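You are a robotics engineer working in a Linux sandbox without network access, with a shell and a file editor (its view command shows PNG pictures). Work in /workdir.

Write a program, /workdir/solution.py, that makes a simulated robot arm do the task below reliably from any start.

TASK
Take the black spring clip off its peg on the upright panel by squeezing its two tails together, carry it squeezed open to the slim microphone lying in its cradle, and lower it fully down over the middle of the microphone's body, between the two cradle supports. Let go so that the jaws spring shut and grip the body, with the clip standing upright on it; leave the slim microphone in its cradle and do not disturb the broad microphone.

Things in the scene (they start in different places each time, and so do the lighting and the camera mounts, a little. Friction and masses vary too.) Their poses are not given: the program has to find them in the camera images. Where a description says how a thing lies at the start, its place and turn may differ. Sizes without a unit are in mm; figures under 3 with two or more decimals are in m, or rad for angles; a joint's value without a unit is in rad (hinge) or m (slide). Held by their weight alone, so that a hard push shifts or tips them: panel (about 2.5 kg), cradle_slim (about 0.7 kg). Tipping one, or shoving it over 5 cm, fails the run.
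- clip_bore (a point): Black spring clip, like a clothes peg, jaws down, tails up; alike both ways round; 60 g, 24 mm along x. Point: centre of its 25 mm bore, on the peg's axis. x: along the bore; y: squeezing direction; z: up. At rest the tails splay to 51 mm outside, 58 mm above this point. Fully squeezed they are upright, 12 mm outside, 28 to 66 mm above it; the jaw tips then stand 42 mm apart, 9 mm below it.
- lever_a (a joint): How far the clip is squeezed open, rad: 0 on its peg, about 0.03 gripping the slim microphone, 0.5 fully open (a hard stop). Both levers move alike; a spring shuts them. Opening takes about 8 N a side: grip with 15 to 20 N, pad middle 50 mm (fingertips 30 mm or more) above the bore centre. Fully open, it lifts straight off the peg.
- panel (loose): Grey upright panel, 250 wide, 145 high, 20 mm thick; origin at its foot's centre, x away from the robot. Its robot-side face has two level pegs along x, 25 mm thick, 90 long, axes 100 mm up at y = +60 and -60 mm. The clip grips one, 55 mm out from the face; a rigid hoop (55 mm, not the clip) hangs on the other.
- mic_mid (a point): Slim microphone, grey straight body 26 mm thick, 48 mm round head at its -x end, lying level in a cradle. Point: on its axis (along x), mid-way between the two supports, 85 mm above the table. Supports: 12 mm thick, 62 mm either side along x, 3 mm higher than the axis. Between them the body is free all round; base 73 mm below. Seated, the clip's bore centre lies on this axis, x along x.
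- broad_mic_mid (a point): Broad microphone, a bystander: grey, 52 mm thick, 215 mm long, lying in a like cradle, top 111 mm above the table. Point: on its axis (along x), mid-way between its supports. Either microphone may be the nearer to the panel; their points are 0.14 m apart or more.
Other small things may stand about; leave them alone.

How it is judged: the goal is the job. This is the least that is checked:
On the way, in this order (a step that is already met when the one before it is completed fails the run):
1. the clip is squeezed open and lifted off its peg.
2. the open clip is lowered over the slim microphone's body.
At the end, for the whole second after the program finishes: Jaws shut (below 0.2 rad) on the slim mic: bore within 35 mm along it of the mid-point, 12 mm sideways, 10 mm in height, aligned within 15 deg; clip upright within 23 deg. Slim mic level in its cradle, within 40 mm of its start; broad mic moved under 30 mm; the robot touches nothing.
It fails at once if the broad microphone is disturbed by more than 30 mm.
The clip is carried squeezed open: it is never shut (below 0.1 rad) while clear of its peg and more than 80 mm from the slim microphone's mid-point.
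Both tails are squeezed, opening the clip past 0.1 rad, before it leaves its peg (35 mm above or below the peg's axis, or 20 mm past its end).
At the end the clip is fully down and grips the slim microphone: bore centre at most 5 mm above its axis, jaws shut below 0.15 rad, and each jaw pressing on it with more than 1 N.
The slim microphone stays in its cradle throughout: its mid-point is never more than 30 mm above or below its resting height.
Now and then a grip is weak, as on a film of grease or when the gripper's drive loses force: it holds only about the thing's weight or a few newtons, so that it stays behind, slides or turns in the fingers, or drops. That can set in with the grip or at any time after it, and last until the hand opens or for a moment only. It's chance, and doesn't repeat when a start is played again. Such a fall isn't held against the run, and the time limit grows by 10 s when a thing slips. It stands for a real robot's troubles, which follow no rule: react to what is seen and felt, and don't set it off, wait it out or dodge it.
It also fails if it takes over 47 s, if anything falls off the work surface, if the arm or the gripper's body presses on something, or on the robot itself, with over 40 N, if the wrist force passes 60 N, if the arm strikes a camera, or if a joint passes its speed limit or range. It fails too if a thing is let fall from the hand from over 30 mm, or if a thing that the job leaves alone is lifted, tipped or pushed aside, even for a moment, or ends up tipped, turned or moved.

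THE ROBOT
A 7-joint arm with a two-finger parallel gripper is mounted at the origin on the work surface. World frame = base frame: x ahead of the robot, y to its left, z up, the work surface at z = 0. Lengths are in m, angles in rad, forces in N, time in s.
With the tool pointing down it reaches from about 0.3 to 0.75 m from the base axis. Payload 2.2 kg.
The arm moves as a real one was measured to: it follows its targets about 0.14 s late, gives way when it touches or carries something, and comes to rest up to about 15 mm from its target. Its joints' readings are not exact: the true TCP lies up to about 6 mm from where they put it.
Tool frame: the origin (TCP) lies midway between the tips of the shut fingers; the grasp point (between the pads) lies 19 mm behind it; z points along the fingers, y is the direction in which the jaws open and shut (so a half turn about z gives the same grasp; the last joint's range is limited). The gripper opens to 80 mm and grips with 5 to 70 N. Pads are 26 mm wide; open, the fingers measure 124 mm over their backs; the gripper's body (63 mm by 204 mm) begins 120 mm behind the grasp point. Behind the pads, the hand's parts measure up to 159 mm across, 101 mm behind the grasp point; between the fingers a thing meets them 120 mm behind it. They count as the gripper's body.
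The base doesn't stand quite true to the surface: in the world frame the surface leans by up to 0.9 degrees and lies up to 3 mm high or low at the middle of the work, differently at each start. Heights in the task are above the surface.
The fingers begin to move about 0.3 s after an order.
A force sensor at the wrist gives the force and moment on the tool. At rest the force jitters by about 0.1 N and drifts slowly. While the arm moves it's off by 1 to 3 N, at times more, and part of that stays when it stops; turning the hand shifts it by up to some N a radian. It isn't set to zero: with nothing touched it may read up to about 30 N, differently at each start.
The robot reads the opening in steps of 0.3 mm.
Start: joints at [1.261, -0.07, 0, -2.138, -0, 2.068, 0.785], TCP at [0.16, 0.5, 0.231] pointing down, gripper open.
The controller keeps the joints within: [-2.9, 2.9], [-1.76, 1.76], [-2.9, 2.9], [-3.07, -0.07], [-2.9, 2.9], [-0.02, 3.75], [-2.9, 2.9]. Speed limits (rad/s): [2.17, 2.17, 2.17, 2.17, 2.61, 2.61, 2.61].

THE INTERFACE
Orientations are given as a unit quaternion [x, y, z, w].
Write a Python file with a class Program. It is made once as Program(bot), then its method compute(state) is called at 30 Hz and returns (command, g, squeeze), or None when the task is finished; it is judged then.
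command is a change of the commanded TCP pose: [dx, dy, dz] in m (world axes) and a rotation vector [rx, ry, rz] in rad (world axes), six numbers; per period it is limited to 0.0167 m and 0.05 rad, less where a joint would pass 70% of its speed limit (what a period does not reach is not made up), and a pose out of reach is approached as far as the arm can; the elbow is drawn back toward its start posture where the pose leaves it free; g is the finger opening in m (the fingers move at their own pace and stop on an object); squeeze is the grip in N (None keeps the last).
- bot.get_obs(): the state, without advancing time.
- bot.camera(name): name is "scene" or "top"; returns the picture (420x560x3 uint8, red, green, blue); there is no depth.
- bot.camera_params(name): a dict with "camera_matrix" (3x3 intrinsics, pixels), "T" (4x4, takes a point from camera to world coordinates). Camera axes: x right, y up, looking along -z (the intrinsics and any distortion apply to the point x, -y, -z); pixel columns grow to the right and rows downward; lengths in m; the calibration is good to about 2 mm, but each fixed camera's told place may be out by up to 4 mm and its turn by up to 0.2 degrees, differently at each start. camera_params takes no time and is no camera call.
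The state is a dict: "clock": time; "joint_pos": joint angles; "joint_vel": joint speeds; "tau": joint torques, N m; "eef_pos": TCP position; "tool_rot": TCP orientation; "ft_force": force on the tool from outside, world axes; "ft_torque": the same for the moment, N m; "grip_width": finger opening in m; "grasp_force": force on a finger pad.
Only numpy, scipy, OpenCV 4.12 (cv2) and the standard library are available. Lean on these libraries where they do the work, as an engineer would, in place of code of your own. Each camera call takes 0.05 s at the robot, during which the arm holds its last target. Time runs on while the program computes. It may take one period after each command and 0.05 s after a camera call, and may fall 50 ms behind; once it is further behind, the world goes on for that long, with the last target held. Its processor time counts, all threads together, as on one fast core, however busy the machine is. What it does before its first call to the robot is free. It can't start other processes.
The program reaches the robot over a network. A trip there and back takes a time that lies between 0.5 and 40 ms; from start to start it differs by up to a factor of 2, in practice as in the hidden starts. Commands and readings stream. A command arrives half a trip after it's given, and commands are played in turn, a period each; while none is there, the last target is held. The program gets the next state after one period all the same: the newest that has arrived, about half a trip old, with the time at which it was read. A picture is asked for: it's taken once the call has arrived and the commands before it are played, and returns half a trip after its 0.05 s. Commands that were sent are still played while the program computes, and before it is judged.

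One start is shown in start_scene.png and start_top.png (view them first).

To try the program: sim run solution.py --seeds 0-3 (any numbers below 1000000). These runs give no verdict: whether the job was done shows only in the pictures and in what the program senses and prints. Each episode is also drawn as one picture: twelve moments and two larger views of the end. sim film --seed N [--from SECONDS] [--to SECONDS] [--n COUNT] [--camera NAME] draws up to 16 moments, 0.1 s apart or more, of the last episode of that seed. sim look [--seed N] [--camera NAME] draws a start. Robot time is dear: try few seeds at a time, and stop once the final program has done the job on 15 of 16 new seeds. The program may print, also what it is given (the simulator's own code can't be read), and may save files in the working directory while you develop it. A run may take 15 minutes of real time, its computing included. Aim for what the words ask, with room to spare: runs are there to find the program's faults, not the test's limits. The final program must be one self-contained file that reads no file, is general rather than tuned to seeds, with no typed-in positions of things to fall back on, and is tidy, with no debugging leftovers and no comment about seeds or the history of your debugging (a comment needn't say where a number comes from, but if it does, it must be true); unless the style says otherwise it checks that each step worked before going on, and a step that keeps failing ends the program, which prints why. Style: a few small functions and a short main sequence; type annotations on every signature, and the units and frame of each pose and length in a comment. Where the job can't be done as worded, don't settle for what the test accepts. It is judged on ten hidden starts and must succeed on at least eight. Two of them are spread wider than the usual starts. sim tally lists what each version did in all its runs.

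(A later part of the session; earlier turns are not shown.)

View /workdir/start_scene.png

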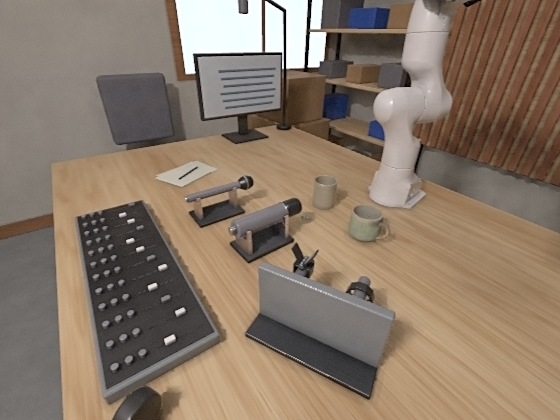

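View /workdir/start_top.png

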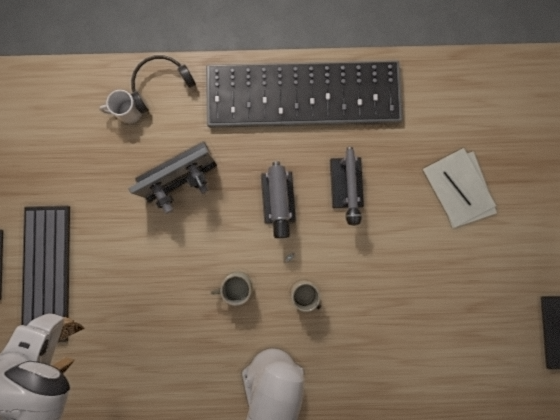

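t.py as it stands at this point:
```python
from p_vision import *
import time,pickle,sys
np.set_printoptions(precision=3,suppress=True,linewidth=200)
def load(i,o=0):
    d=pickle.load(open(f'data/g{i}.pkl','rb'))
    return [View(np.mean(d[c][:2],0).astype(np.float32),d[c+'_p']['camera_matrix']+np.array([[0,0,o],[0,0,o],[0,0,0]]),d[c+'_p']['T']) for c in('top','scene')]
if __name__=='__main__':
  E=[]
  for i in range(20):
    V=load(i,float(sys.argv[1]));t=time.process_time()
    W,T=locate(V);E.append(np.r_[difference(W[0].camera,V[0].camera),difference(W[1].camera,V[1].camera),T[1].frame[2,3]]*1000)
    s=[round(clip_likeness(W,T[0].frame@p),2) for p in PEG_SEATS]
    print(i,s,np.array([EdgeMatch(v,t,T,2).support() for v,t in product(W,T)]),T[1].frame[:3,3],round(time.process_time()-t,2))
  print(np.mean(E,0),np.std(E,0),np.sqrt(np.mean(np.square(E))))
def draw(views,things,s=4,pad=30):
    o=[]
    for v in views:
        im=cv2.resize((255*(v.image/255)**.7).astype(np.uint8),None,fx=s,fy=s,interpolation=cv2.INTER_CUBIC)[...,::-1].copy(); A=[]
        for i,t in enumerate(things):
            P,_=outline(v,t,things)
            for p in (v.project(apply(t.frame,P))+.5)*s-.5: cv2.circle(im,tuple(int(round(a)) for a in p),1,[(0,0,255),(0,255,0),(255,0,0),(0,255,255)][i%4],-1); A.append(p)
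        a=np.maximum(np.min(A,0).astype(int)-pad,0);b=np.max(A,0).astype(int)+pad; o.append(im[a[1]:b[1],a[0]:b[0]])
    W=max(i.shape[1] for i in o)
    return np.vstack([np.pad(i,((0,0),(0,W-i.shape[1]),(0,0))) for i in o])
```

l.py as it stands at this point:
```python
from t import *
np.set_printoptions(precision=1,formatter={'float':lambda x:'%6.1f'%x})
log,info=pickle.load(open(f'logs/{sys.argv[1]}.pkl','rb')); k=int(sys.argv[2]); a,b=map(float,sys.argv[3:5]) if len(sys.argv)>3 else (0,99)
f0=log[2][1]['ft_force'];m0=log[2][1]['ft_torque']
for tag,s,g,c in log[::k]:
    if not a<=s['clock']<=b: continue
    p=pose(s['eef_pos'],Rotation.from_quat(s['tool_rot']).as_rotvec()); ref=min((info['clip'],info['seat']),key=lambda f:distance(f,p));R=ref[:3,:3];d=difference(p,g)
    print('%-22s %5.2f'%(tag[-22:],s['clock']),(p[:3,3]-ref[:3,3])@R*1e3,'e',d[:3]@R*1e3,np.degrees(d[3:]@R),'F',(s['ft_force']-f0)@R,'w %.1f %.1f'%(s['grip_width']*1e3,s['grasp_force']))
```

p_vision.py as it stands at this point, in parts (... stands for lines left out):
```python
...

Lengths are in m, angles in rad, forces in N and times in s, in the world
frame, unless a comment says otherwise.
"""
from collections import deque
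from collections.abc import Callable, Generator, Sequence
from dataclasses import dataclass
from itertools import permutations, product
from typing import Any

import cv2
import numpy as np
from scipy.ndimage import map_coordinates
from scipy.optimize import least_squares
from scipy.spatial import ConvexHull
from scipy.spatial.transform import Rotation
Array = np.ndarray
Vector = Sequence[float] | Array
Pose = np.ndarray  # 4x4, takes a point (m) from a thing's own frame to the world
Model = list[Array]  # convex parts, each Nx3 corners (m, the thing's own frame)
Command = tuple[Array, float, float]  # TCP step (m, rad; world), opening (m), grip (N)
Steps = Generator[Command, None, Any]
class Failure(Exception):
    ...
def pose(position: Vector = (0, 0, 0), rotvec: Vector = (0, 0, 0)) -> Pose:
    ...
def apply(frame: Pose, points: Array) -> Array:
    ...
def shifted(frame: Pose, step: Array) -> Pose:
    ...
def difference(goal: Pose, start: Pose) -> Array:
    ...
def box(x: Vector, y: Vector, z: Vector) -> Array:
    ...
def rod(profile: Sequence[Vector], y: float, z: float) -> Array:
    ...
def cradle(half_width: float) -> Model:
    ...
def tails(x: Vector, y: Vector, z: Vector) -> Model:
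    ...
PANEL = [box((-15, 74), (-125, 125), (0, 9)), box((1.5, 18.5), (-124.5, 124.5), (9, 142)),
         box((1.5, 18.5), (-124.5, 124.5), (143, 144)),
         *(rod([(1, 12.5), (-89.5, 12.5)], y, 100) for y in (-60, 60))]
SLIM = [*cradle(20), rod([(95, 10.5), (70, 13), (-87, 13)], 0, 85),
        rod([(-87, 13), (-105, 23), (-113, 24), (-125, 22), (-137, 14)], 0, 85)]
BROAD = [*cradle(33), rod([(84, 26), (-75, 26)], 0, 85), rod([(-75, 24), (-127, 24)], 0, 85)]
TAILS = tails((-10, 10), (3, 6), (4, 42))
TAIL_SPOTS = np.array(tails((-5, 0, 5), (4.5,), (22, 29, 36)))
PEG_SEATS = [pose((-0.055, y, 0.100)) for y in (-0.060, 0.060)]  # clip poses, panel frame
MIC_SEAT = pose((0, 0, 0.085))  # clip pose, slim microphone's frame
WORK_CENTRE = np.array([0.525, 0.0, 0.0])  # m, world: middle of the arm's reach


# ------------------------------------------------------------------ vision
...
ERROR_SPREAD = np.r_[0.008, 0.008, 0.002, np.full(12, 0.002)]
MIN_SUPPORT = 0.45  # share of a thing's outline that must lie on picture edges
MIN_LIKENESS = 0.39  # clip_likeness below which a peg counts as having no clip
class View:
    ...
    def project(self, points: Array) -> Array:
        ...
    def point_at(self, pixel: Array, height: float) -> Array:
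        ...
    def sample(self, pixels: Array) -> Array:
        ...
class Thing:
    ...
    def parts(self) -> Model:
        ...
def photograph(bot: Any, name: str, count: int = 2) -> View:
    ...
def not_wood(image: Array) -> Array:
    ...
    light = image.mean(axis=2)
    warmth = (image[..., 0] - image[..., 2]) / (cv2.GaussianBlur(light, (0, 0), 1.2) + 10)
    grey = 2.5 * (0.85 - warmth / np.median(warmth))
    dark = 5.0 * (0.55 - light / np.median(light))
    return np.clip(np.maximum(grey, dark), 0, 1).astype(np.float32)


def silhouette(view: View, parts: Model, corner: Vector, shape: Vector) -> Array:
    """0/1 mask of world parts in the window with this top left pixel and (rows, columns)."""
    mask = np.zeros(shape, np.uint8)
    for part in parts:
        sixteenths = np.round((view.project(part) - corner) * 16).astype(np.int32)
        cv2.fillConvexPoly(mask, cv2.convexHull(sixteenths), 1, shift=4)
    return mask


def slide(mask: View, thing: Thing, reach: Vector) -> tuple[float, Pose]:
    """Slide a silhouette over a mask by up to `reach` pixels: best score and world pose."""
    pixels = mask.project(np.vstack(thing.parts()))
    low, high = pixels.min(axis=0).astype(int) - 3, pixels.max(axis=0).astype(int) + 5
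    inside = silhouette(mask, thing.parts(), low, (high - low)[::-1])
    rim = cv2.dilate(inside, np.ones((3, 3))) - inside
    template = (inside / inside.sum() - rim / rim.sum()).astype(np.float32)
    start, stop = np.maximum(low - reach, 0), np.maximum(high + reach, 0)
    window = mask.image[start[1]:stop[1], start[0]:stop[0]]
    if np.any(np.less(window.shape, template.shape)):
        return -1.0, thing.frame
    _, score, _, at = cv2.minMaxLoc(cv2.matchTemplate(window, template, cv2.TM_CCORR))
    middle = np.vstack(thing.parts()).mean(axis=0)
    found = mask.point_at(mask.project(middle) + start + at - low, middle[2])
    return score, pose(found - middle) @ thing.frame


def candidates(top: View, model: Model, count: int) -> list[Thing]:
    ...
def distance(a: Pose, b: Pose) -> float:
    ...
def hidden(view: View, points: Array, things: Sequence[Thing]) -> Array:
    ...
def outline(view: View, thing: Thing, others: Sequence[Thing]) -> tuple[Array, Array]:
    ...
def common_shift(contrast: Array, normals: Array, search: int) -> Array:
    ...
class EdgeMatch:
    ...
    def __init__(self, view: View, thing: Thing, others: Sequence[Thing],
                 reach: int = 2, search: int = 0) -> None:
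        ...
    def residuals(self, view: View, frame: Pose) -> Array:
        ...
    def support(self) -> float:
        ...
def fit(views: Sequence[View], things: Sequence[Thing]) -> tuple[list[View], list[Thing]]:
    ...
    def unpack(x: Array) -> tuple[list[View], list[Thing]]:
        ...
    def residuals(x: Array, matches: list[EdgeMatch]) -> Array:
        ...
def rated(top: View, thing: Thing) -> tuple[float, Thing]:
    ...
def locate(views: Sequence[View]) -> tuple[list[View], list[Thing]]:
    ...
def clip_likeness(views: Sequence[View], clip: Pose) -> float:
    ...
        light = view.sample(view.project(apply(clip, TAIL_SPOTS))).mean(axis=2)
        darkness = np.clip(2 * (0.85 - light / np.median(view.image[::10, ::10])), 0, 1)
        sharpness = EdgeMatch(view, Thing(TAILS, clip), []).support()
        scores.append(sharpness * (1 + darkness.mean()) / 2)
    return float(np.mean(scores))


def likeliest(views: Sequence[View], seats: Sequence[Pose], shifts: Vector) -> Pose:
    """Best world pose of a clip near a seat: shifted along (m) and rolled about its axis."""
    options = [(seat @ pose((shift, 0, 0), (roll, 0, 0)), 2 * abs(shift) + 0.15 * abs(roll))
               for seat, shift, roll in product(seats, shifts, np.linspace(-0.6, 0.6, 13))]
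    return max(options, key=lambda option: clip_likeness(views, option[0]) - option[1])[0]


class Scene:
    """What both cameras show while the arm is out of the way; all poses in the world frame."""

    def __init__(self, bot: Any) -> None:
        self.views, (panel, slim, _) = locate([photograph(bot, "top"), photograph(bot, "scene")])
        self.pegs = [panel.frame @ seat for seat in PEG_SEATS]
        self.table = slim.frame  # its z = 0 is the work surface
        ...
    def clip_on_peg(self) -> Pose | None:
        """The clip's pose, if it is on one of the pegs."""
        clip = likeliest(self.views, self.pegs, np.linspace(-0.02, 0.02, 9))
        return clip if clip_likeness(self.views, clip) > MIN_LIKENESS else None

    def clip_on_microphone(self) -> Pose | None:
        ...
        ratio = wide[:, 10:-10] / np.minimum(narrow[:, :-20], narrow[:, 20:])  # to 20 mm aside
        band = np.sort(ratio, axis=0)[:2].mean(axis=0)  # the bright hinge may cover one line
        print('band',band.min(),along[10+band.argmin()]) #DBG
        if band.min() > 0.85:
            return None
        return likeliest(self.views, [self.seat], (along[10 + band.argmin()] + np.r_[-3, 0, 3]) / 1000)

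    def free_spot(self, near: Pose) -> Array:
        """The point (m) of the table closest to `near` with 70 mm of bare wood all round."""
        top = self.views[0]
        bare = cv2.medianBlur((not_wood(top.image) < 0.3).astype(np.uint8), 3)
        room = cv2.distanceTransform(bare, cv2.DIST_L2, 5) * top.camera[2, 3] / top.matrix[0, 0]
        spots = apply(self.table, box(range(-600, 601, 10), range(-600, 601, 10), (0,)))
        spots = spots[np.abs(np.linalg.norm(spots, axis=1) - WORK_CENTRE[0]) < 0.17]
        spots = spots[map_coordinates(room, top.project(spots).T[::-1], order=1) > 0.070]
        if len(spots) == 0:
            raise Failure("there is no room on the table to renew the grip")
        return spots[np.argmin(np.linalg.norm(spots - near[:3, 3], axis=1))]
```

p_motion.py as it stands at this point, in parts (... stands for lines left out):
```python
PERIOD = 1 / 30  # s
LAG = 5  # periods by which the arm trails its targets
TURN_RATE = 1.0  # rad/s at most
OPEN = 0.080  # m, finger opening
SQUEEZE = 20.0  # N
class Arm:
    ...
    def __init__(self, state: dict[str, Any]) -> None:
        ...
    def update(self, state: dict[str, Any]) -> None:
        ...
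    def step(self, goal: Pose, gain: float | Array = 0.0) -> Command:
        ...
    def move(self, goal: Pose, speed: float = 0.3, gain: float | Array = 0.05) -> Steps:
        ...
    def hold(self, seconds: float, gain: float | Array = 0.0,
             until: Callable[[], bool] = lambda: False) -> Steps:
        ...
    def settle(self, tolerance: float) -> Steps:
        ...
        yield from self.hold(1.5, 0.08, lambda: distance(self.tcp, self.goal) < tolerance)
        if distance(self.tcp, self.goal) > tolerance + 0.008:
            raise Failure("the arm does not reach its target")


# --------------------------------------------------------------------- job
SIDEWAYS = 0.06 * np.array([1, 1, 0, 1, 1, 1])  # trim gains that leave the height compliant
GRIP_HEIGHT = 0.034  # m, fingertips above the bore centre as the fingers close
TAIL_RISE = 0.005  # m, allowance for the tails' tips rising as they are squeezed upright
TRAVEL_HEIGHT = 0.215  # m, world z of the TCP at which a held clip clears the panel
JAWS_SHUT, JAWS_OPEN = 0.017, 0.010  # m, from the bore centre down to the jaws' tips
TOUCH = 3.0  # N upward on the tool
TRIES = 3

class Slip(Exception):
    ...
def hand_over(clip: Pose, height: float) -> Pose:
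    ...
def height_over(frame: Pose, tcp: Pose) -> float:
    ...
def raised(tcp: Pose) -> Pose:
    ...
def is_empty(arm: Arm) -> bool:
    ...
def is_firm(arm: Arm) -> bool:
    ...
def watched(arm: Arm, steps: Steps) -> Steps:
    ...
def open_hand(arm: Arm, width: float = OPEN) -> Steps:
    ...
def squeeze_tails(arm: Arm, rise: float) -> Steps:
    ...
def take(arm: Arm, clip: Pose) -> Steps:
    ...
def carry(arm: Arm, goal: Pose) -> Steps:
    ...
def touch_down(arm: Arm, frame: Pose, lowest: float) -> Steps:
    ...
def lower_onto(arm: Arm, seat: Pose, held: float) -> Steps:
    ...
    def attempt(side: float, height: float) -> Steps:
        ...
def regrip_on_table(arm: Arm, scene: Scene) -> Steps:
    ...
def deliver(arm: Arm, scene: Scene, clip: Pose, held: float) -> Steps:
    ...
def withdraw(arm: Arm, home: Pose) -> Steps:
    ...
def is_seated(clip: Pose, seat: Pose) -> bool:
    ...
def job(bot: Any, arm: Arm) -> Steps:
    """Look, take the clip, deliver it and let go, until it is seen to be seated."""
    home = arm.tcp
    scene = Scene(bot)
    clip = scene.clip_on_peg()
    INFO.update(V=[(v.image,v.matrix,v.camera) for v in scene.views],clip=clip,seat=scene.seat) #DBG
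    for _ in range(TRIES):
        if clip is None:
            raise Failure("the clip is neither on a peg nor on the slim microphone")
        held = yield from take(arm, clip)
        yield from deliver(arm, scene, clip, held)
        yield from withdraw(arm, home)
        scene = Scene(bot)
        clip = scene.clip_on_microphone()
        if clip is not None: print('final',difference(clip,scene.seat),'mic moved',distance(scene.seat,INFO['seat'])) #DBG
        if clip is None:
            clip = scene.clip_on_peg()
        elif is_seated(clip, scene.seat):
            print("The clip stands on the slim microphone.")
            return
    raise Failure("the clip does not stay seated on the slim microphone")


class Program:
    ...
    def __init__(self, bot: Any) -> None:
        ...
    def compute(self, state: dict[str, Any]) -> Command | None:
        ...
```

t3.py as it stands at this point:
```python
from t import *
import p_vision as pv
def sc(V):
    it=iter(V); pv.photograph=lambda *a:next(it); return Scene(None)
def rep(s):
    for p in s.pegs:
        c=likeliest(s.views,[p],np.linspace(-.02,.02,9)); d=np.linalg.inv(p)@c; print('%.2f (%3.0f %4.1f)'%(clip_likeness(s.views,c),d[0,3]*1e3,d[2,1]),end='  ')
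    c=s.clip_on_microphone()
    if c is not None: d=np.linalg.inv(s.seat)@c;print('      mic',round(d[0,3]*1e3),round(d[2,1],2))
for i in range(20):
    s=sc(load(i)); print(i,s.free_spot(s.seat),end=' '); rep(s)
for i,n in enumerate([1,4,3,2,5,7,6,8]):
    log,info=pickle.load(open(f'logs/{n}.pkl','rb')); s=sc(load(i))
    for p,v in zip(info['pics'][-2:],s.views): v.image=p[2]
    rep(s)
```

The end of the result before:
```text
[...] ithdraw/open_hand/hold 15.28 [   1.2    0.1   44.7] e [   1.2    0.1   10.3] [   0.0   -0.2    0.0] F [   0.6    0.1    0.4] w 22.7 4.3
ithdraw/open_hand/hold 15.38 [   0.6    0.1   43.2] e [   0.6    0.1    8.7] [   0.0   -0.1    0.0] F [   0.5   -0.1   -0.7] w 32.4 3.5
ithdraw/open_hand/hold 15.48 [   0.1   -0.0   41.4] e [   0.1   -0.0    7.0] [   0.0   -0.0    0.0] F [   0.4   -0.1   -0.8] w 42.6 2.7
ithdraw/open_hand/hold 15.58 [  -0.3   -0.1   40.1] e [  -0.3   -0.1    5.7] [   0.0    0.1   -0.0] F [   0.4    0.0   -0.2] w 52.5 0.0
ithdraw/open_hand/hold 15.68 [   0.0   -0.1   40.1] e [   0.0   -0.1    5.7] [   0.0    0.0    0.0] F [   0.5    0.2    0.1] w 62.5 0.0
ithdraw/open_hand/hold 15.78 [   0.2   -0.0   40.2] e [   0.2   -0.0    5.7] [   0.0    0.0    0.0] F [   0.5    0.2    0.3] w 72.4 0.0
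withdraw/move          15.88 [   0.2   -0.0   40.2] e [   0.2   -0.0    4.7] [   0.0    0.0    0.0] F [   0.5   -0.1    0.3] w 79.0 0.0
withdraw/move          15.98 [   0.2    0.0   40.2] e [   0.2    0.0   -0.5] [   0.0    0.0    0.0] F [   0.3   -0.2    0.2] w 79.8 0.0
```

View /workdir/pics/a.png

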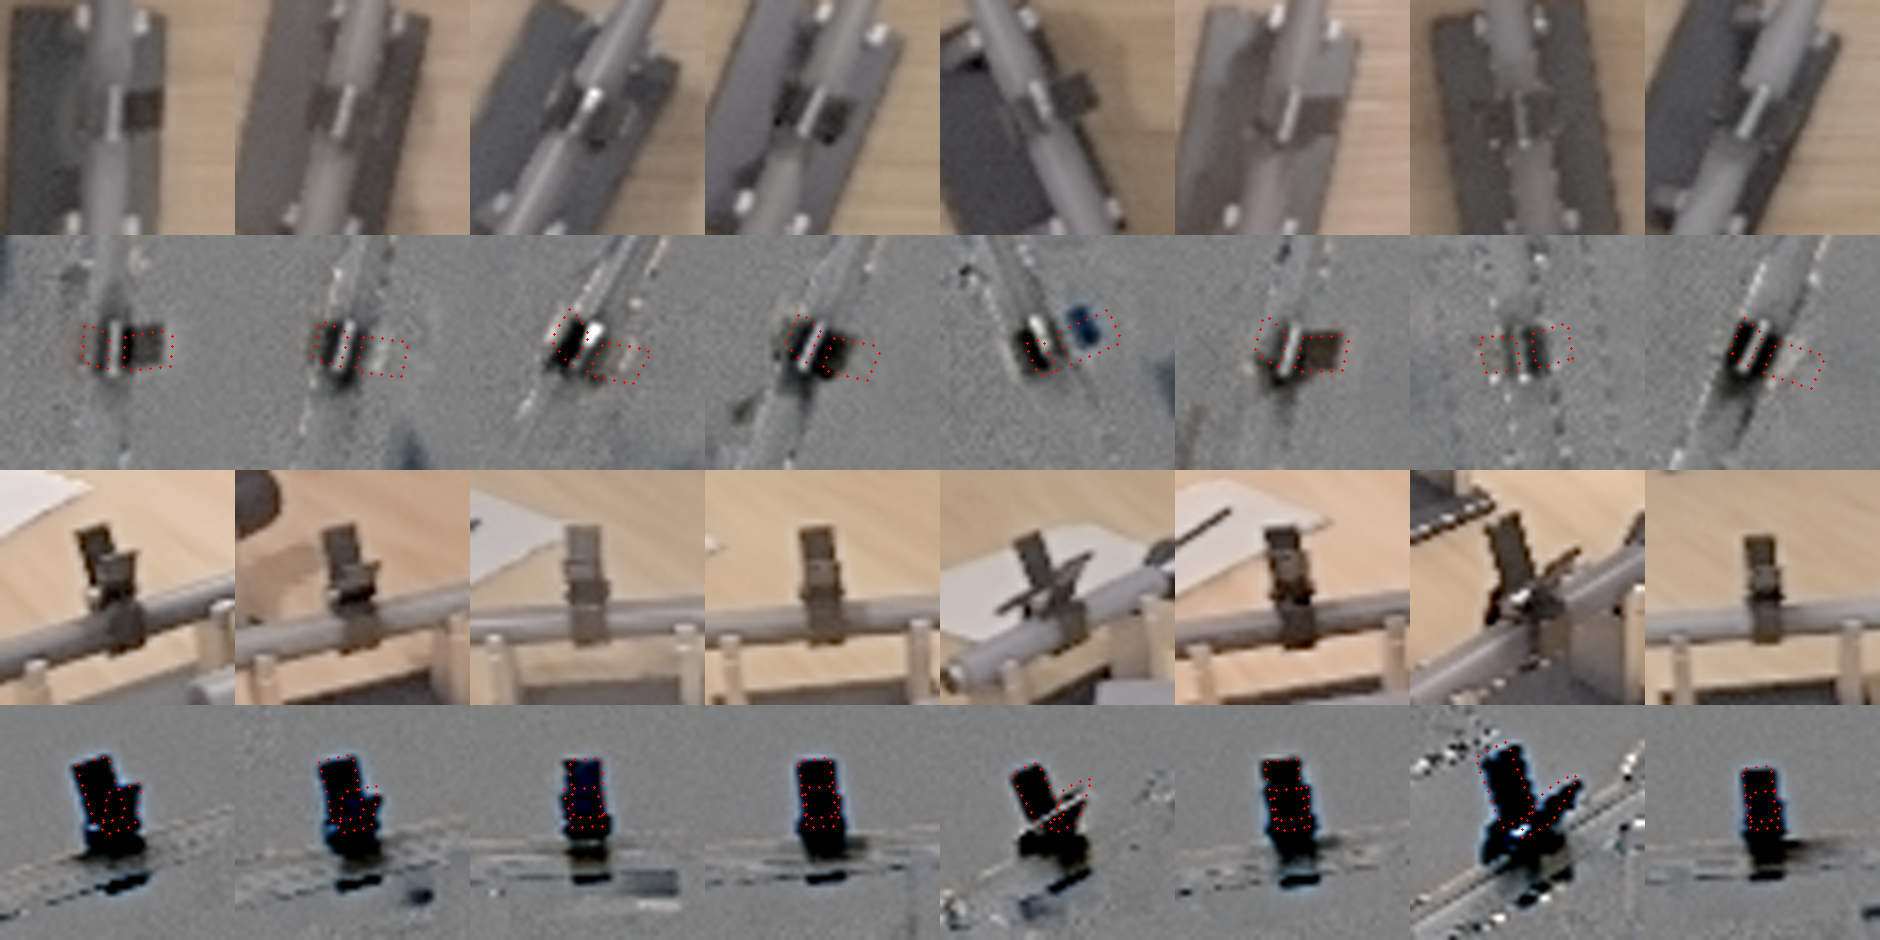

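```bash
cd /workdir; python3 - <<'E'
s=open('p_vision.py').read()
a=s.index("def silhouette("); b=s.index("    start, stop = np.maximum(low - reach")
s=s[:a]+'''def template(view: View, thing: Thing) -> tuple[Array, Array, Array]:
    """Weights giving a silhouette's mean less its rim's, and their window's corner pixels."""
    parts = [view.project(part) for part in thing.parts()]
    pixels = np.vstack(parts).astype(int)
    low, high = pixels.min(axis=0) - 3, pixels.max(axis=0) + 5
    inside = np.zeros((high - low)[::-1], np.uint8)
    for part in parts:
        sixteenths = np.round((part - low) * 16).astype(np.int32)
        cv2.fillConvexPoly(inside, cv2.convexHull(sixteenths), 1, shift=4)
    rim = cv2.dilate(inside, np.ones((3, 3))) - inside
    return (inside / inside.sum() - rim / rim.sum()).astype(np.float32), low, high


def slide(mask: View, thing: Thing, reach: Vector = (0, 0)) -> tuple[float, Pose]:
    """Slide a silhouette over a mask by up to `reach` pixels: best score and world pose."""
    weights, low, high = template(mask, thing)
'''+s[b:].replace("template.shape","weights.shape").replace("window, template,","window, weights,")
s=s.replace("TAIL_SPOTS =","CLIP = [*TAILS, rod([(-11, 18), (11, 18)], 0, 0), rod([(-13, 7), (13, 7)], 0, 22)]\nTAIL_SPOTS =",1)
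a=s.index("def likeliest("); b=s.index("class Scene")
s=s[:a]+'''def changed(view: View, before: View) -> View:
    """0..1 per pixel: how much a picture differs from an earlier one."""
    now, then = (each.image.mean(axis=2) / np.median(each.image) for each in (view, before))
    mask = np.clip(6 * np.abs(now - then) / (now + then + 0.2) - 0.1, 0, 1)
    return View(mask.astype(np.float32), view.matrix, view.camera)


def likeliest(score: Callable[[Pose], float], seats: Sequence[Pose], play: float) -> Pose:
    """Best world pose of a clip on a seat's axis: rolled, or shifted by up to `play` (m)."""
    options = [(seat @ pose((shift, 0, 0), (roll, 0, 0)), abs(shift) + 0.15 * abs(roll))
               for seat in seats for roll in np.linspace(-0.6, 0.6, 13)
               for shift in np.arange(-play, play + 0.001, 0.004)]
    return max(options, key=lambda option: score(option[0]) - option[1])[0]


'''+s[b:]
a=s.index("        clip = likeliest(self.views, self.pegs"); b=s.index("    def free_spot")
s=s[:a]+'''        score = partial(clip_likeness, self.views)
        clip = likeliest(score, self.pegs, 0.020)
        return clip if score(clip) > MIN_LIKENESS else None

    def clip_on_microphone(self, before: "Scene") -> Pose | None:
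        """The clip's pose, if its shape has appeared on the slim microphone since `before`."""
        def score(clip: Pose) -> float:
            return float(np.mean([slide(mask, Thing(CLIP, clip))[0] for mask in masks]))

        masks = [changed(*pair) for pair in zip(self.views, before.views)]
        clip = likeliest(score, [self.seat], 0.040)
        print('change',round(score(clip),2)) #DBG
        return clip if score(clip) > MIN_CHANGE else None

'''+s[b:]
s=s.replace("from itertools","from functools import partial\nfrom itertools")
s=s.replace("no clip\n","no clip\nMIN_CHANGE = 0.15  # silhouette score below which the microphone counts as having none\n",1)
open('p_vision.py','w').write(s)
m=open('p_motion.py').read()
m=m.replace("    scene = Scene(bot)\n    clip = scene.clip_on_peg()","    scene = first = Scene(bot)\n    clip = scene.clip_on_peg()").replace("clip_on_microphone()","clip_on_microphone(first)").replace("GRIP_HEIGHT = 0.034","GRIP_HEIGHT = 0.031")
open('p_motion.py','w').write(m)
E
cat > t3.py <<'E'
from t import *
import p_vision as pv
def sc(V):
    it=iter(V); pv.photograph=lambda *a:next(it); return Scene(None)
for n in range(1,17):
    log,info=pickle.load(open(f'logs/{n}.pkl','rb')); b=sc([View(*v) for v in info['V']])
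    if n>8: s=sc([View(p[2],*v[1:]) for p,v in zip(info['pics'][-2:],info['V'])])
    else:
        import copy; s=copy.deepcopy(b)
        for p,v in zip(info['pics'][-2:],s.views): v.image=p[2]
    t=time.process_time();c=s.clip_on_microphone(b); d=np.linalg.inv(s.seat)@c;print('   ',n,round(d[0,3]*1e3),round(d[2,1],2),round(time.process_time()-t,2))
E
OMP_NUM_THREADS=1 python3 t3.py | paste - -
```

```text
change 0.36	    1 0 -0.1 0.29
change 0.44	    2 0 0.0 0.31
change 0.46	    3 0 -0.1 0.29
change 0.51	    4 4 0.0 0.38
change 0.29	    5 0 -0.0 0.38
change 0.39	    6 0 0.0 0.37
change 0.34	    7 0 0.1 0.38
change 0.41	    8 4 -0.0 0.35
change 0.57	    9 0 -0.1 0.34
change 0.53	    10 4 0.0 0.36
change 0.6	    11 0 -0.1 0.36
change 0.49	    12 0 -0.1 0.29
change 0.56	    13 0 -0.0 0.33
change 0.42	    14 0 -0.1 0.35
change 0.48	    15 4 -0.1 0.3
change 0.46	    16 0 0.0 0.32
```

```bash
cd /workdir; cat > p_fault.py <<'E'

_Q=Program; _lo=lower_onto
def lower_onto(arm,seat,held):
    yield from _lo(arm,seat@pose((0,OFF,0)),held)
class Program(_Q):
    ph=0
    def compute(s,st):
        c=super().compute(st)
        if c is None or 'clip' not in INFO: return c
        d,g,f=c; far=distance(s.arm.tcp,INFO['clip'])
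        if s.ph==0 and g==0 and {'grip':True,'carry':far>.17,'drop':far>.17,'stay':'deliver' in s.log[-1][0],'none':False}[MODE]: s.ph=1; s.t0=s.t; print('inject',s.t)
        if s.ph==1:
            if g>0: s.ph=2
            elif MODE=='stay': g=.07 if far<.075 else 0; f=20
            elif MODE=='drop': g=.07 if s.t<s.t0+.7 else 0
            else: f=5; g=.036
        return d,g,f
E
mk(){ (cat p_vision.py p_motion.py p_log.py p_fault.py; echo "MODE='$1';OFF=$2") > fault_$1.py; }
mk grip 0.014; mk carry 0; mk stay 0
sim run fault_grip.py --seeds 28; sim run fault_carry.py --seeds 29; sim run fault_stay.py --seeds 30
```

```text
seed 28: ran (32.14 s, 2.3 s of it while the program computed)
  peaks (forces smoothed over 0.04 s; joint_speed as a share of its limit): {'wrist_N': 5.52, 'joint_speed': 0.39}
  printed:
    inject 6.2167
    The clip did not open fully; gripping again.
    stop 0.0 0.03744373313309112 0.05774954076255863
    stop 0.011 0.03744373313309112 0.0596644257078878
    stop -0.011 0.03744373313309112 0.03965599291970184
    change 0.52
    final [0.004 0.001 0.    0.    0.    0.   ] mic moved 0.0013547120375754984
    The clip stands on the slim microphone.
    logs/17.pkl
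seed 28 drawn, picture: /workdir/pics/film_38_28.png
1 run
seed 29: ran (31.77 s, 2.27 s of it while the program computed)
  peaks (forces smoothed over 0.04 s; joint_speed as a share of its limit): {'wrist_N': 5.36, 'joint_speed': 0.31}
  printed:
    inject 10.2917
    The grip gave way; squeezing harder.
    The grip stays weak; renewing it on the table.
    table 0.04909205207669541 0.036068
    stop 0.0 0.04205224414877119 0.04274475121983986
    change 0.46
    final [-0.004 -0.     0.     0.     0.     0.   ] mic moved 0.0007047802121317718
    The clip stands on the slim microphone.
    logs/18.pkl
seed 29 drawn, picture: /workdir/pics/film_39_29.png
1 run
seed 30: ran (15.6 s, 1.12 s of it while the program computed)
  peaks (forces smoothed over 0.04 s; joint_speed as a share of its limit): {'wrist_N': 7.71, 'joint_speed': 0.33}
  printed:
    inject 7.8
    The grip gave way; squeezing harder.
    The grip stays weak; renewing it on the table.
    table 0.04745007699670539 0.000568
    Stopped: the clip fell on the way to the table.
    logs/19.pkl
seed 30 drawn, picture: /workdir/pics/film_40_30.png
1 run
```

View /workdir/pics/film_39_29.png

View /workdir/pics/film_40_30.png

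```bash
cd /workdir; python3 l.py 17 2 | grep 'touch_down/hold'; python3 l.py 18 4 14 20
```

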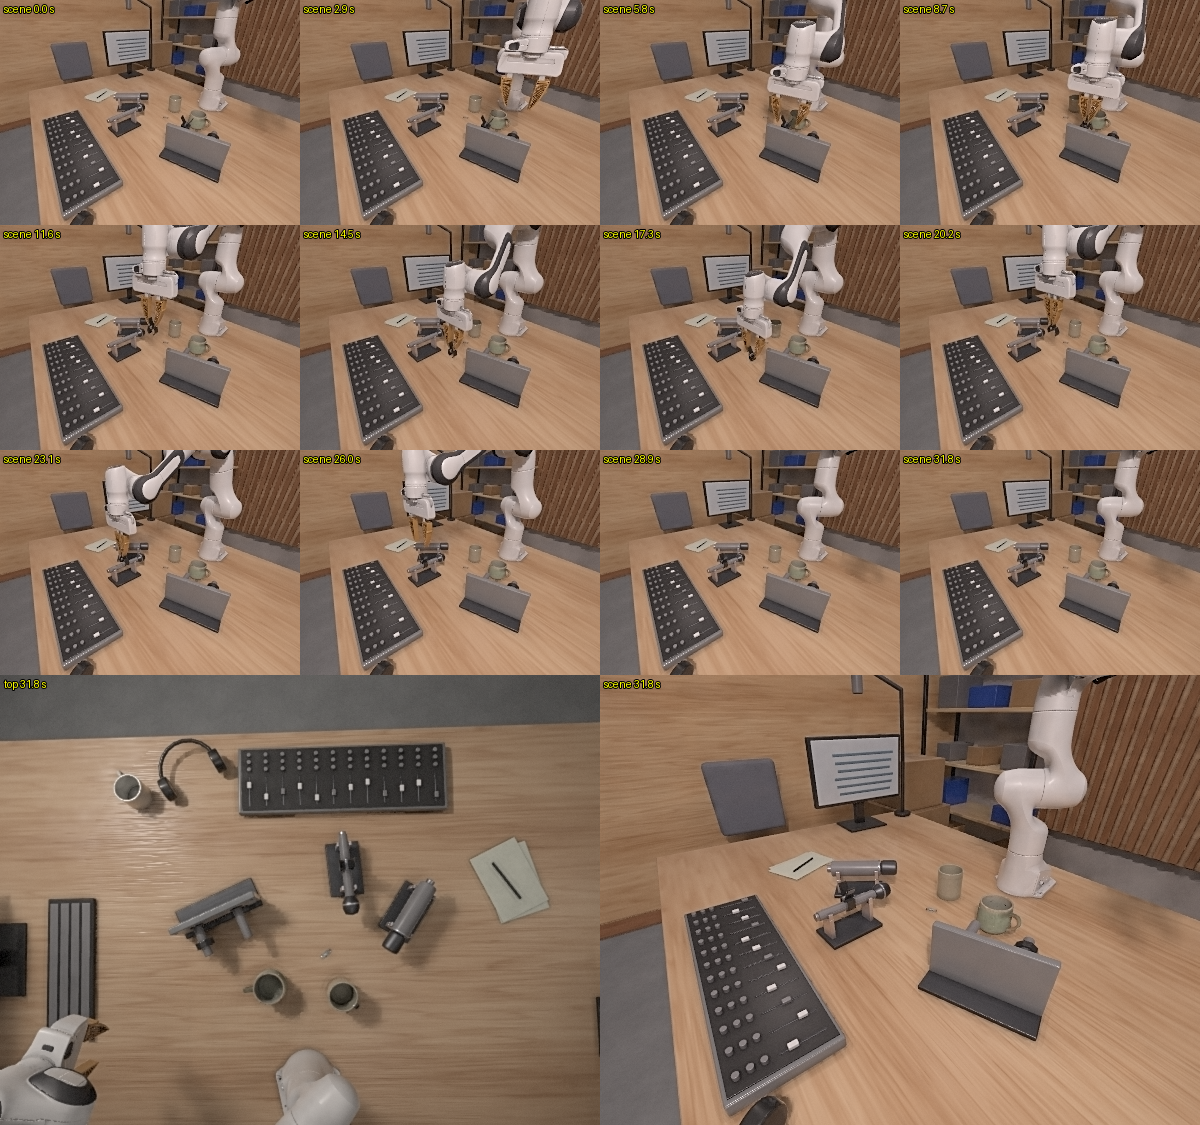

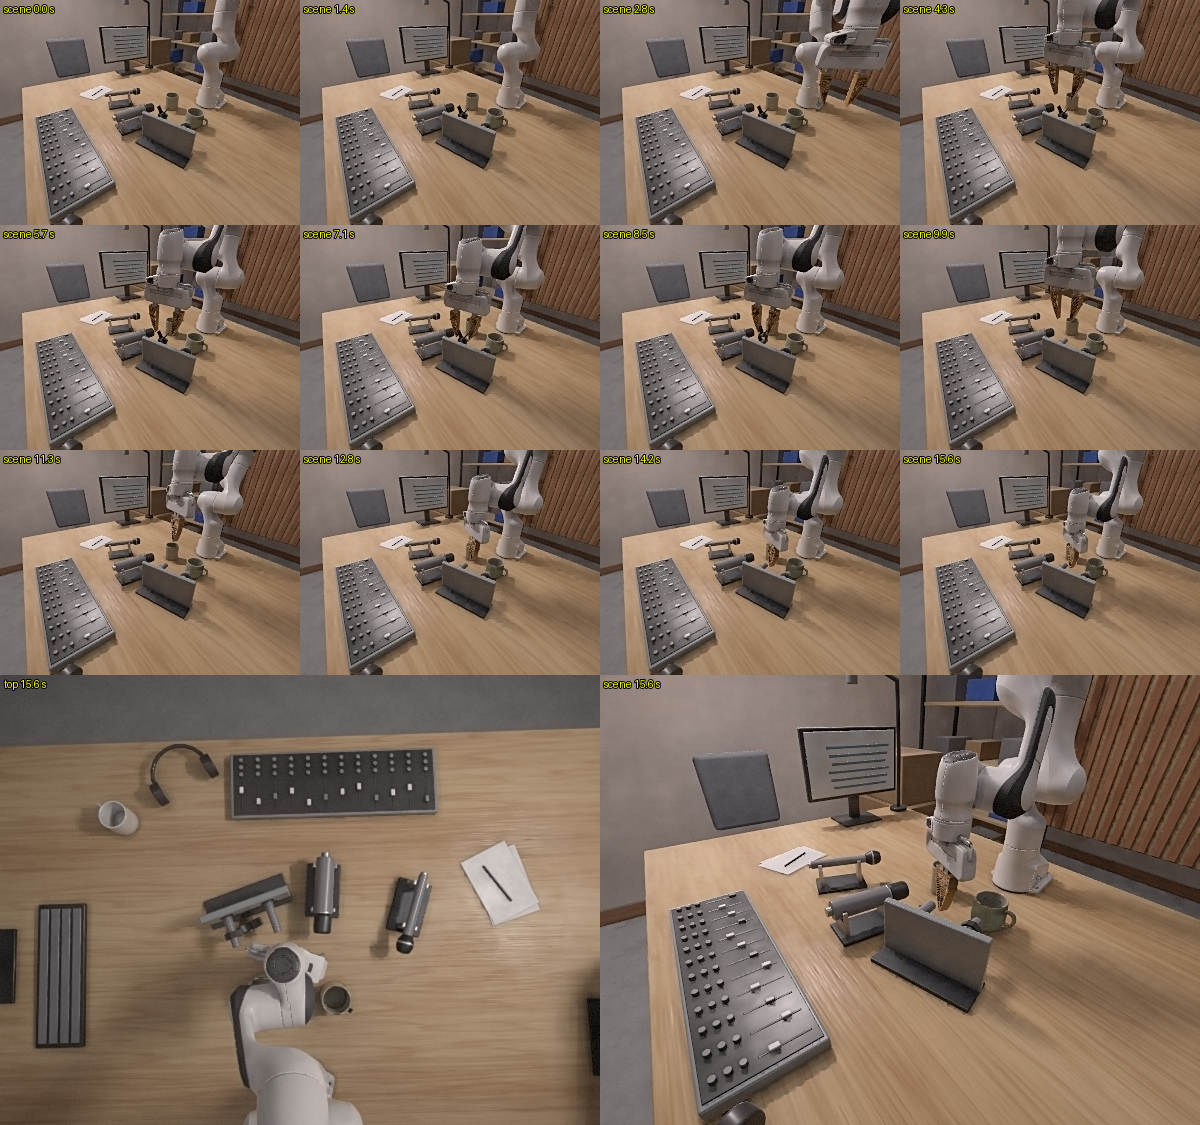

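```text
ttempt/touch_down/hold 16.52 [   2.5   11.0   90.5] e [   2.5   -3.0    8.0] [   0.2    0.7    0.1] F [   0.3   -0.1   -1.2] w 10.2 19.9
ttempt/touch_down/hold 16.58 [   1.9   11.3   85.0] e [   1.9   -2.7    2.6] [   0.3    0.8    0.0] F [  -0.0   -0.0   -0.7] w 10.2 19.9
ttempt/touch_down/hold 16.65 [   1.5   11.8   82.0] e [   1.5   -2.2   -0.5] [   0.3    0.7    0.0] F [  -0.4   -0.3   -0.9] w 10.2 19.9
ttempt/touch_down/hold 16.72 [   1.5   11.9   80.8] e [   1.5   -2.1   -1.7] [   0.3    0.6    0.0] F [  -0.3   -0.2   -0.7] w 10.2 19.9
ttempt/touch_down/hold 17.92 [   1.9   14.5   58.5] e [   1.9    0.5   10.1] [   0.1   -0.9    0.0] F [  -0.4   -0.6    3.0] w 10.2 19.9
ttempt/touch_down/hold 17.98 [   1.9   13.8   58.2] e [   1.9   -0.2    9.8] [  -0.0   -1.0    0.1] F [  -0.3   -0.7    3.1] w 10.5 19.9
ttempt/touch_down/hold 18.05 [   1.9   13.4   58.0] e [   1.9   -0.6    9.5] [  -0.1   -1.0    0.2] F [  -0.2   -0.5    3.2] w 10.5 19.9
ttempt/touch_down/hold 18.12 [   1.9   13.2   57.8] e [   1.9   -0.8    9.4] [  -0.1   -1.0    0.2] F [  -0.2   -0.3    3.3] w 10.5 19.9
ttempt/touch_down/hold 19.18 [   3.5   19.5   76.4] e [   3.5   -5.5   -6.0] [   0.1   -0.1    0.3] F [  -0.0    0.2   -0.4] w 10.2 19.8
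ttempt/touch_down/hold 19.25 [   4.2   20.7   76.2] e [   4.2   -4.3   -6.2] [   0.1   -0.1    0.3] F [  -0.1   -0.1   -0.1] w 10.2 19.8
ttempt/touch_down/hold 19.32 [   4.4   21.7   76.0] e [   4.4   -3.3   -6.5] [   0.1   -0.0    0.3] F [   0.0    0.1   -0.4] w 10.2 19.8
ttempt/touch_down/hold 19.38 [   4.2   22.4   75.7] e [   4.2   -2.6   -6.7] [   0.2    0.0    0.2] F [  -0.2   -0.1   -0.6] w 10.2 19.8
ttempt/touch_down/hold 20.38 [  -2.1   27.4   59.6] e [  -2.1    2.4    6.2] [  -0.0   -0.1   -0.0] F [  -1.2    0.4    3.0] w 10.2 19.9
ttempt/touch_down/hold 20.45 [  -2.1   26.9   59.6] e [  -2.1    1.9    6.1] [  -0.1   -0.1   -0.0] F [  -1.3    0.4    3.5] w 10.2 19.9
ttempt/touch_down/hold 20.52 [  -2.1   26.4   59.6] e [  -2.1    1.4    6.2] [  -0.2   -0.1   -0.0] F [  -1.3    0.3    3.3] w 10.2 19.9
ttempt/touch_down/hold 20.58 [  -2.2   26.1   59.7] e [  -2.2    1.1    6.2] [  -0.2   -0.2   -0.0] F [  -1.0    0.5    3.5] w 10.2 19.9
ttempt/touch_down/hold 21.52 [  -2.9   15.6   80.1] e [  -2.9   12.6   -2.4] [  -0.4   -0.3   -0.7] F [  -0.5   -0.0   -0.1] w 10.2 19.8
ttempt/touch_down/hold 21.58 [  -4.1   12.0   81.5] e [  -4.1    9.0   -0.9] [  -0.4   -0.3   -1.0] F [  -0.2    0.2    0.2] w 10.2 19.8
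ttempt/touch_down/hold 21.65 [  -4.7    9.0   82.2] e [  -4.7    6.0   -0.3] [  -0.5   -0.3   -1.2] F [  -0.5   -0.3    0.1] w 10.2 19.8
ttempt/touch_down/hold 21.72 [  -4.6    7.0   82.1] e [  -4.6    4.0   -0.4] [  -0.4   -0.2   -1.3] F [  -0.5   -0.1   -0.0] w 10.2 19.8
ttempt/touch_down/hold 23.45 [   1.9   -0.4   39.7] e [   1.9   -3.4    7.3] [  -0.2    0.0   -0.0] F [  -0.7    0.0    3.5] w 10.2 19.9
ttempt/touch_down/hold 23.52 [   1.8   -1.1   39.7] e [   1.8   -4.1    7.2] [  -0.2   -0.1   -0.0] F [  -1.0   -0.1    4.4] w 10.2 19.9
ttempt/touch_down/hold 23.58 [   1.8   -1.5   39.7] e [   1.8   -4.5    7.2] [  -0.3   -0.1   -0.0] F [  -0.9   -0.1    4.3] w 10.2 19.9
ttempt/touch_down/hold 23.65 [   1.8   -1.6   39.7] e [   1.8   -4.6    7.2] [  -0.3   -0.1   -0.0] F [  -0.8   -0.1    4.0] w 10.2 19.9
ip_on_table/touch_down 14.06 [ -69.4  150.0    3.4] e [   0.6    0.0    8.4] [  -0.1    0.1   -0.4] F [   0.1   -0.7   -0.8] w 36.1 3.7
ip_on_table/touch_down 14.19 [ -69.2  150.1    2.8] e [   0.8    0.1   11.8] [  -0.1   -0.0   -0.4] F [  -0.0   -0.8   -0.2] w 36.1 3.7
ip_on_table/touch_down 14.32 [ -69.7  150.2    0.1] e [   0.3    0.2   13.1] [  -0.1   -0.1   -0.4] F [   0.1   -0.7   -0.2] w 36.1 3.7
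ip_on_table/touch_down 14.46 [ -70.2  150.2   -4.1] e [  -0.2    0.2   12.9] [  -0.1   -0.1   -0.4] F [  -0.1   -0.6   -0.6] w 36.1 3.7
ip_on_table/touch_down 14.59 [ -70.4  150.2   -8.6] e [  -0.4    0.2   12.4] [  -0.1   -0.0   -0.4] F [  -0.2   -0.3   -0.9] w 36.1 3.7
ip_on_table/touch_down 14.72 [ -70.2  150.1  -12.8] e [  -0.2    0.1   12.2] [  -0.1   -0.0   -0.4] F [   0.0   -0.6    0.2] w 36.1 3.7
ip_on_table/touch_down 14.86 [ -70.0  150.1  -16.8] e [  -0.0    0.1   12.2] [  -0.0    0.0   -0.3] F [  -0.1   -0.6   -0.4] w 36.1 3.7
ip_on_table/touch_down 14.99 [ -69.9  150.0  -20.8] e [   0.1   -0.0   12.2] [  -0.0    0.0   -0.2] F [  -0.3   -0.6   -0.1] w 36.1 3.7
ip_on_table/touch_down 15.12 [ -69.9  149.9  -24.7] e [   0.1   -0.1   12.3] [  -0.0    0.0   -0.2] F [   0.3   -0.6   -0.4] w 36.1 3.7
ip_on_table/touch_down 15.26 [ -69.9  149.9  -28.7] e [   0.1   -0.1   12.3] [  -0.0    0.0   -0.1] F [   0.2   -0.8   -0.5] w 36.1 3.7
ip_on_table/touch_down 15.39 [ -69.9  149.9  -32.7] e [   0.1   -0.1   12.3] [  -0.0    0.0   -0.1] F [  -0.1   -0.4   -0.4] w 36.1 3.7
ip_on_table/touch_down 15.53 [ -69.3  149.8  -36.1] e [   0.7   -0.2   12.9] [  -0.0   -0.1   -0.0] F [  -0.5   -1.2    4.6] w 36.1 4.6
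_table/touch_down/hold 15.66 [ -68.1  149.4  -35.9] e [   1.9   -0.6   13.1] [  -0.0   -0.3   -0.0] F [  -0.7   -1.1    3.4] w 36.1 4.1
_table/touch_down/hold 15.79 [ -68.0  149.5  -35.9] e [   2.0   -0.5   13.1] [   0.0   -0.3   -0.0] F [  -0.5   -1.3    3.2] w 36.1 4.1
n_table/open_hand/hold 15.93 [ -68.0  149.5  -35.9] e [   2.0   -0.5   13.1] [   0.0   -0.3   -0.0] F [  -0.7   -1.4    3.1] w 36.1 4.1
n_table/open_hand/hold 16.06 [ -68.0  149.5  -35.9] e [   2.0   -0.5   13.1] [   0.0   -0.3   -0.0] F [  -0.9   -1.3    3.5] w 36.1 4.1
n_table/open_hand/hold 16.19 [ -68.0  149.6  -36.0] e [   2.0   -0.4   13.0] [   0.0   -0.3   -0.0] F [  -0.6   -1.1    1.7] w 38.9 3.3
n_table/open_hand/hold 16.32 [ -68.8  150.2  -38.0] e [   1.2    0.2   11.0] [   0.1   -0.2    0.0] F [   0.0   -0.6   -0.4] w 51.1 2.5
r/regrip_on_table/move 16.46 [ -69.8  150.3  -41.2] e [   0.2    0.3    6.0] [   0.1   -0.0    0.0] F [  -0.3   -0.1    0.4] w 59.4 0.3
r/regrip_on_table/move 16.59 [ -69.8  150.2  -42.0] e [   0.2    0.2   -0.6] [   0.1   -0.0    0.0] F [   0.4   -0.4    0.7] w 59.9 0.1
r/regrip_on_table/move 16.73 [ -69.8  150.1  -42.0] e [   0.2    0.1   -4.8] [   0.1   -0.0    0.0] F [   0.5   -0.5    0.5] w 59.9 0.1
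p_on_table/settle/hold 16.86 [ -69.8  150.2  -42.0] e [   0.2    0.2   -5.0] [   0.1   -0.0    0.0] F [   0.3   -0.6    0.5] w 59.9 0.1
p_on_table/settle/hold 16.99 [ -69.8  150.3  -42.0] e [   0.2    0.3   -5.0] [   0.1   -0.0    0.0] F [   0.4   -0.5    0.5] w 59.9 0.1
p_on_table/settle/hold 17.12 [ -69.6  150.3  -41.7] e [   0.4    0.3   -4.7] [   0.1   -0.0    0.0] F [   0.4   -0.8    0.1] w 59.9 0.1
p_on_table/settle/hold 17.26 [ -69.1  150.3  -40.8] e [   0.9    0.3   -3.8] [   0.1   -0.1    0.0] F [   0.5   -0.8    0.2] w 59.9 0.1
p_on_table/settle/hold 17.39 [ -68.4  150.3  -39.5] e [   1.6    0.3   -2.5] [   0.1   -0.3    0.0] F [  -0.1   -0.8    0.1] w 59.9 0.1
ble/squeeze_tails/hold 17.52 [ -67.9  150.3  -38.4] e [   2.1    0.3   -1.4] [   0.1   -0.4    0.0] F [  -0.2   -0.7    0.1] w 59.9 0.1
ble/squeeze_tails/hold 17.66 [ -67.8  150.3  -37.8] e [   2.2    0.3   -0.8] [   0.1   -0.4    0.0] F [  -0.3   -0.7   -0.3] w 59.9 0.1
ble/squeeze_tails/move 17.79 [ -67.8  150.4  -37.8] e [   2.2    0.4   -0.8] [   0.1   -0.4    0.0] F [  -0.5   -0.7    0.4] w 57.4 3.8
ble/squeeze_tails/move 17.93 [ -65.9  150.0  -33.8] e [   4.1   -0.0    3.2] [   0.1   -0.7   -0.0] F [  -0.2   -1.0    1.6] w 45.2 4.3
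ble/squeeze_tails/move 18.06 [ -66.2  149.2  -32.0] e [   3.8   -0.8    5.0] [   0.1   -0.7   -0.1] F [   0.1   -1.4    2.7] w 32.1 4.7
ble/squeeze_tails/hold 18.19 [ -67.3  148.9  -32.1] e [   2.7   -1.1    4.9] [   0.1   -0.5   -0.2] F [  -0.3   -1.2   -0.6] w 18.7 5.0
ble/squeeze_tails/hold 18.32 [ -69.5  150.2  -32.8] e [   0.5    0.2    4.2] [   0.2   -0.1   -0.0] F [  -0.1   -0.3   -1.0] w 9.9 20.0
nto/attempt/carry/move 18.46 [ -70.2  151.1  -32.9] e [  -0.2    1.1    3.9] [   0.2    0.0    0.0] F [   0.0   -0.5   -0.7] w 9.9 20.0
nto/attempt/carry/move 18.59 [ -70.3  151.2  -33.0] e [  -0.3    1.2    0.4] [   0.2    0.1    0.1] F [   0.1   -0.7   -0.6] w 9.9 20.0
nto/attempt/carry/move 18.73 [ -70.6  151.2  -33.1] e [  -0.6    1.2   -7.7] [   0.2    0.1    0.1] F [  -0.0   -0.7   -0.7] w 9.9 20.0
nto/attempt/carry/move 18.86 [ -71.5  151.2  -31.8] e [  -1.5    1.2  -18.5] [   0.2    0.3    0.1] F [   0.2   -0.5   -1.0] w 9.9 20.0
nto/attempt/carry/move 18.99 [ -71.8  151.1  -24.1] e [  -1.8    1.1  -26.2] [   0.2    0.4    0.0] F [  -0.4   -0.5   -1.5] w 9.9 20.0
nto/attempt/carry/move 19.12 [ -70.7  151.0   -8.9] e [  -0.7    1.0  -28.9] [   0.3    0.4    0.0] F [   0.2   -0.7   -1.1] w 9.9 20.0
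nto/attempt/carry/move 19.26 [  16.2 -165.2   -3.9] e [   0.6    0.8  -28.4] [   0.4    0.2    0.0] F [   0.0   -0.5   -0.9] w 9.9 20.0
nto/attempt/carry/move 19.39 [  16.5 -165.2   17.9] e [   0.9    0.8  -26.5] [   0.4    0.1    0.0] F [  -0.1   -0.8   -0.7] w 9.9 20.0
nto/attempt/carry/move 19.52 [  16.3 -165.0   39.4] e [   0.7    1.0  -24.1] [   0.4   -0.0    0.0] F [  -0.0   -0.9   -0.3] w 9.9 20.0
nto/attempt/carry/move 19.66 [  15.9 -164.8   59.6] e [   0.3    1.3  -21.3] [   0.4   -0.1    0.1] F [  -0.2   -0.9    0.2] w 9.9 20.0
nto/attempt/carry/move 19.79 [  15.7 -164.7   77.9] e [   0.1    1.4  -17.7] [   0.4   -0.1    0.1] F [  -0.7   -0.6   -0.5] w 9.9 20.0
nto/attempt/carry/move 19.93 [  15.7 -164.6   93.5] e [   0.1    1.5  -13.2] [   0.4   -0.2    0.1] F [   0.1   -1.4   -0.6] w 9.9 20.0
```

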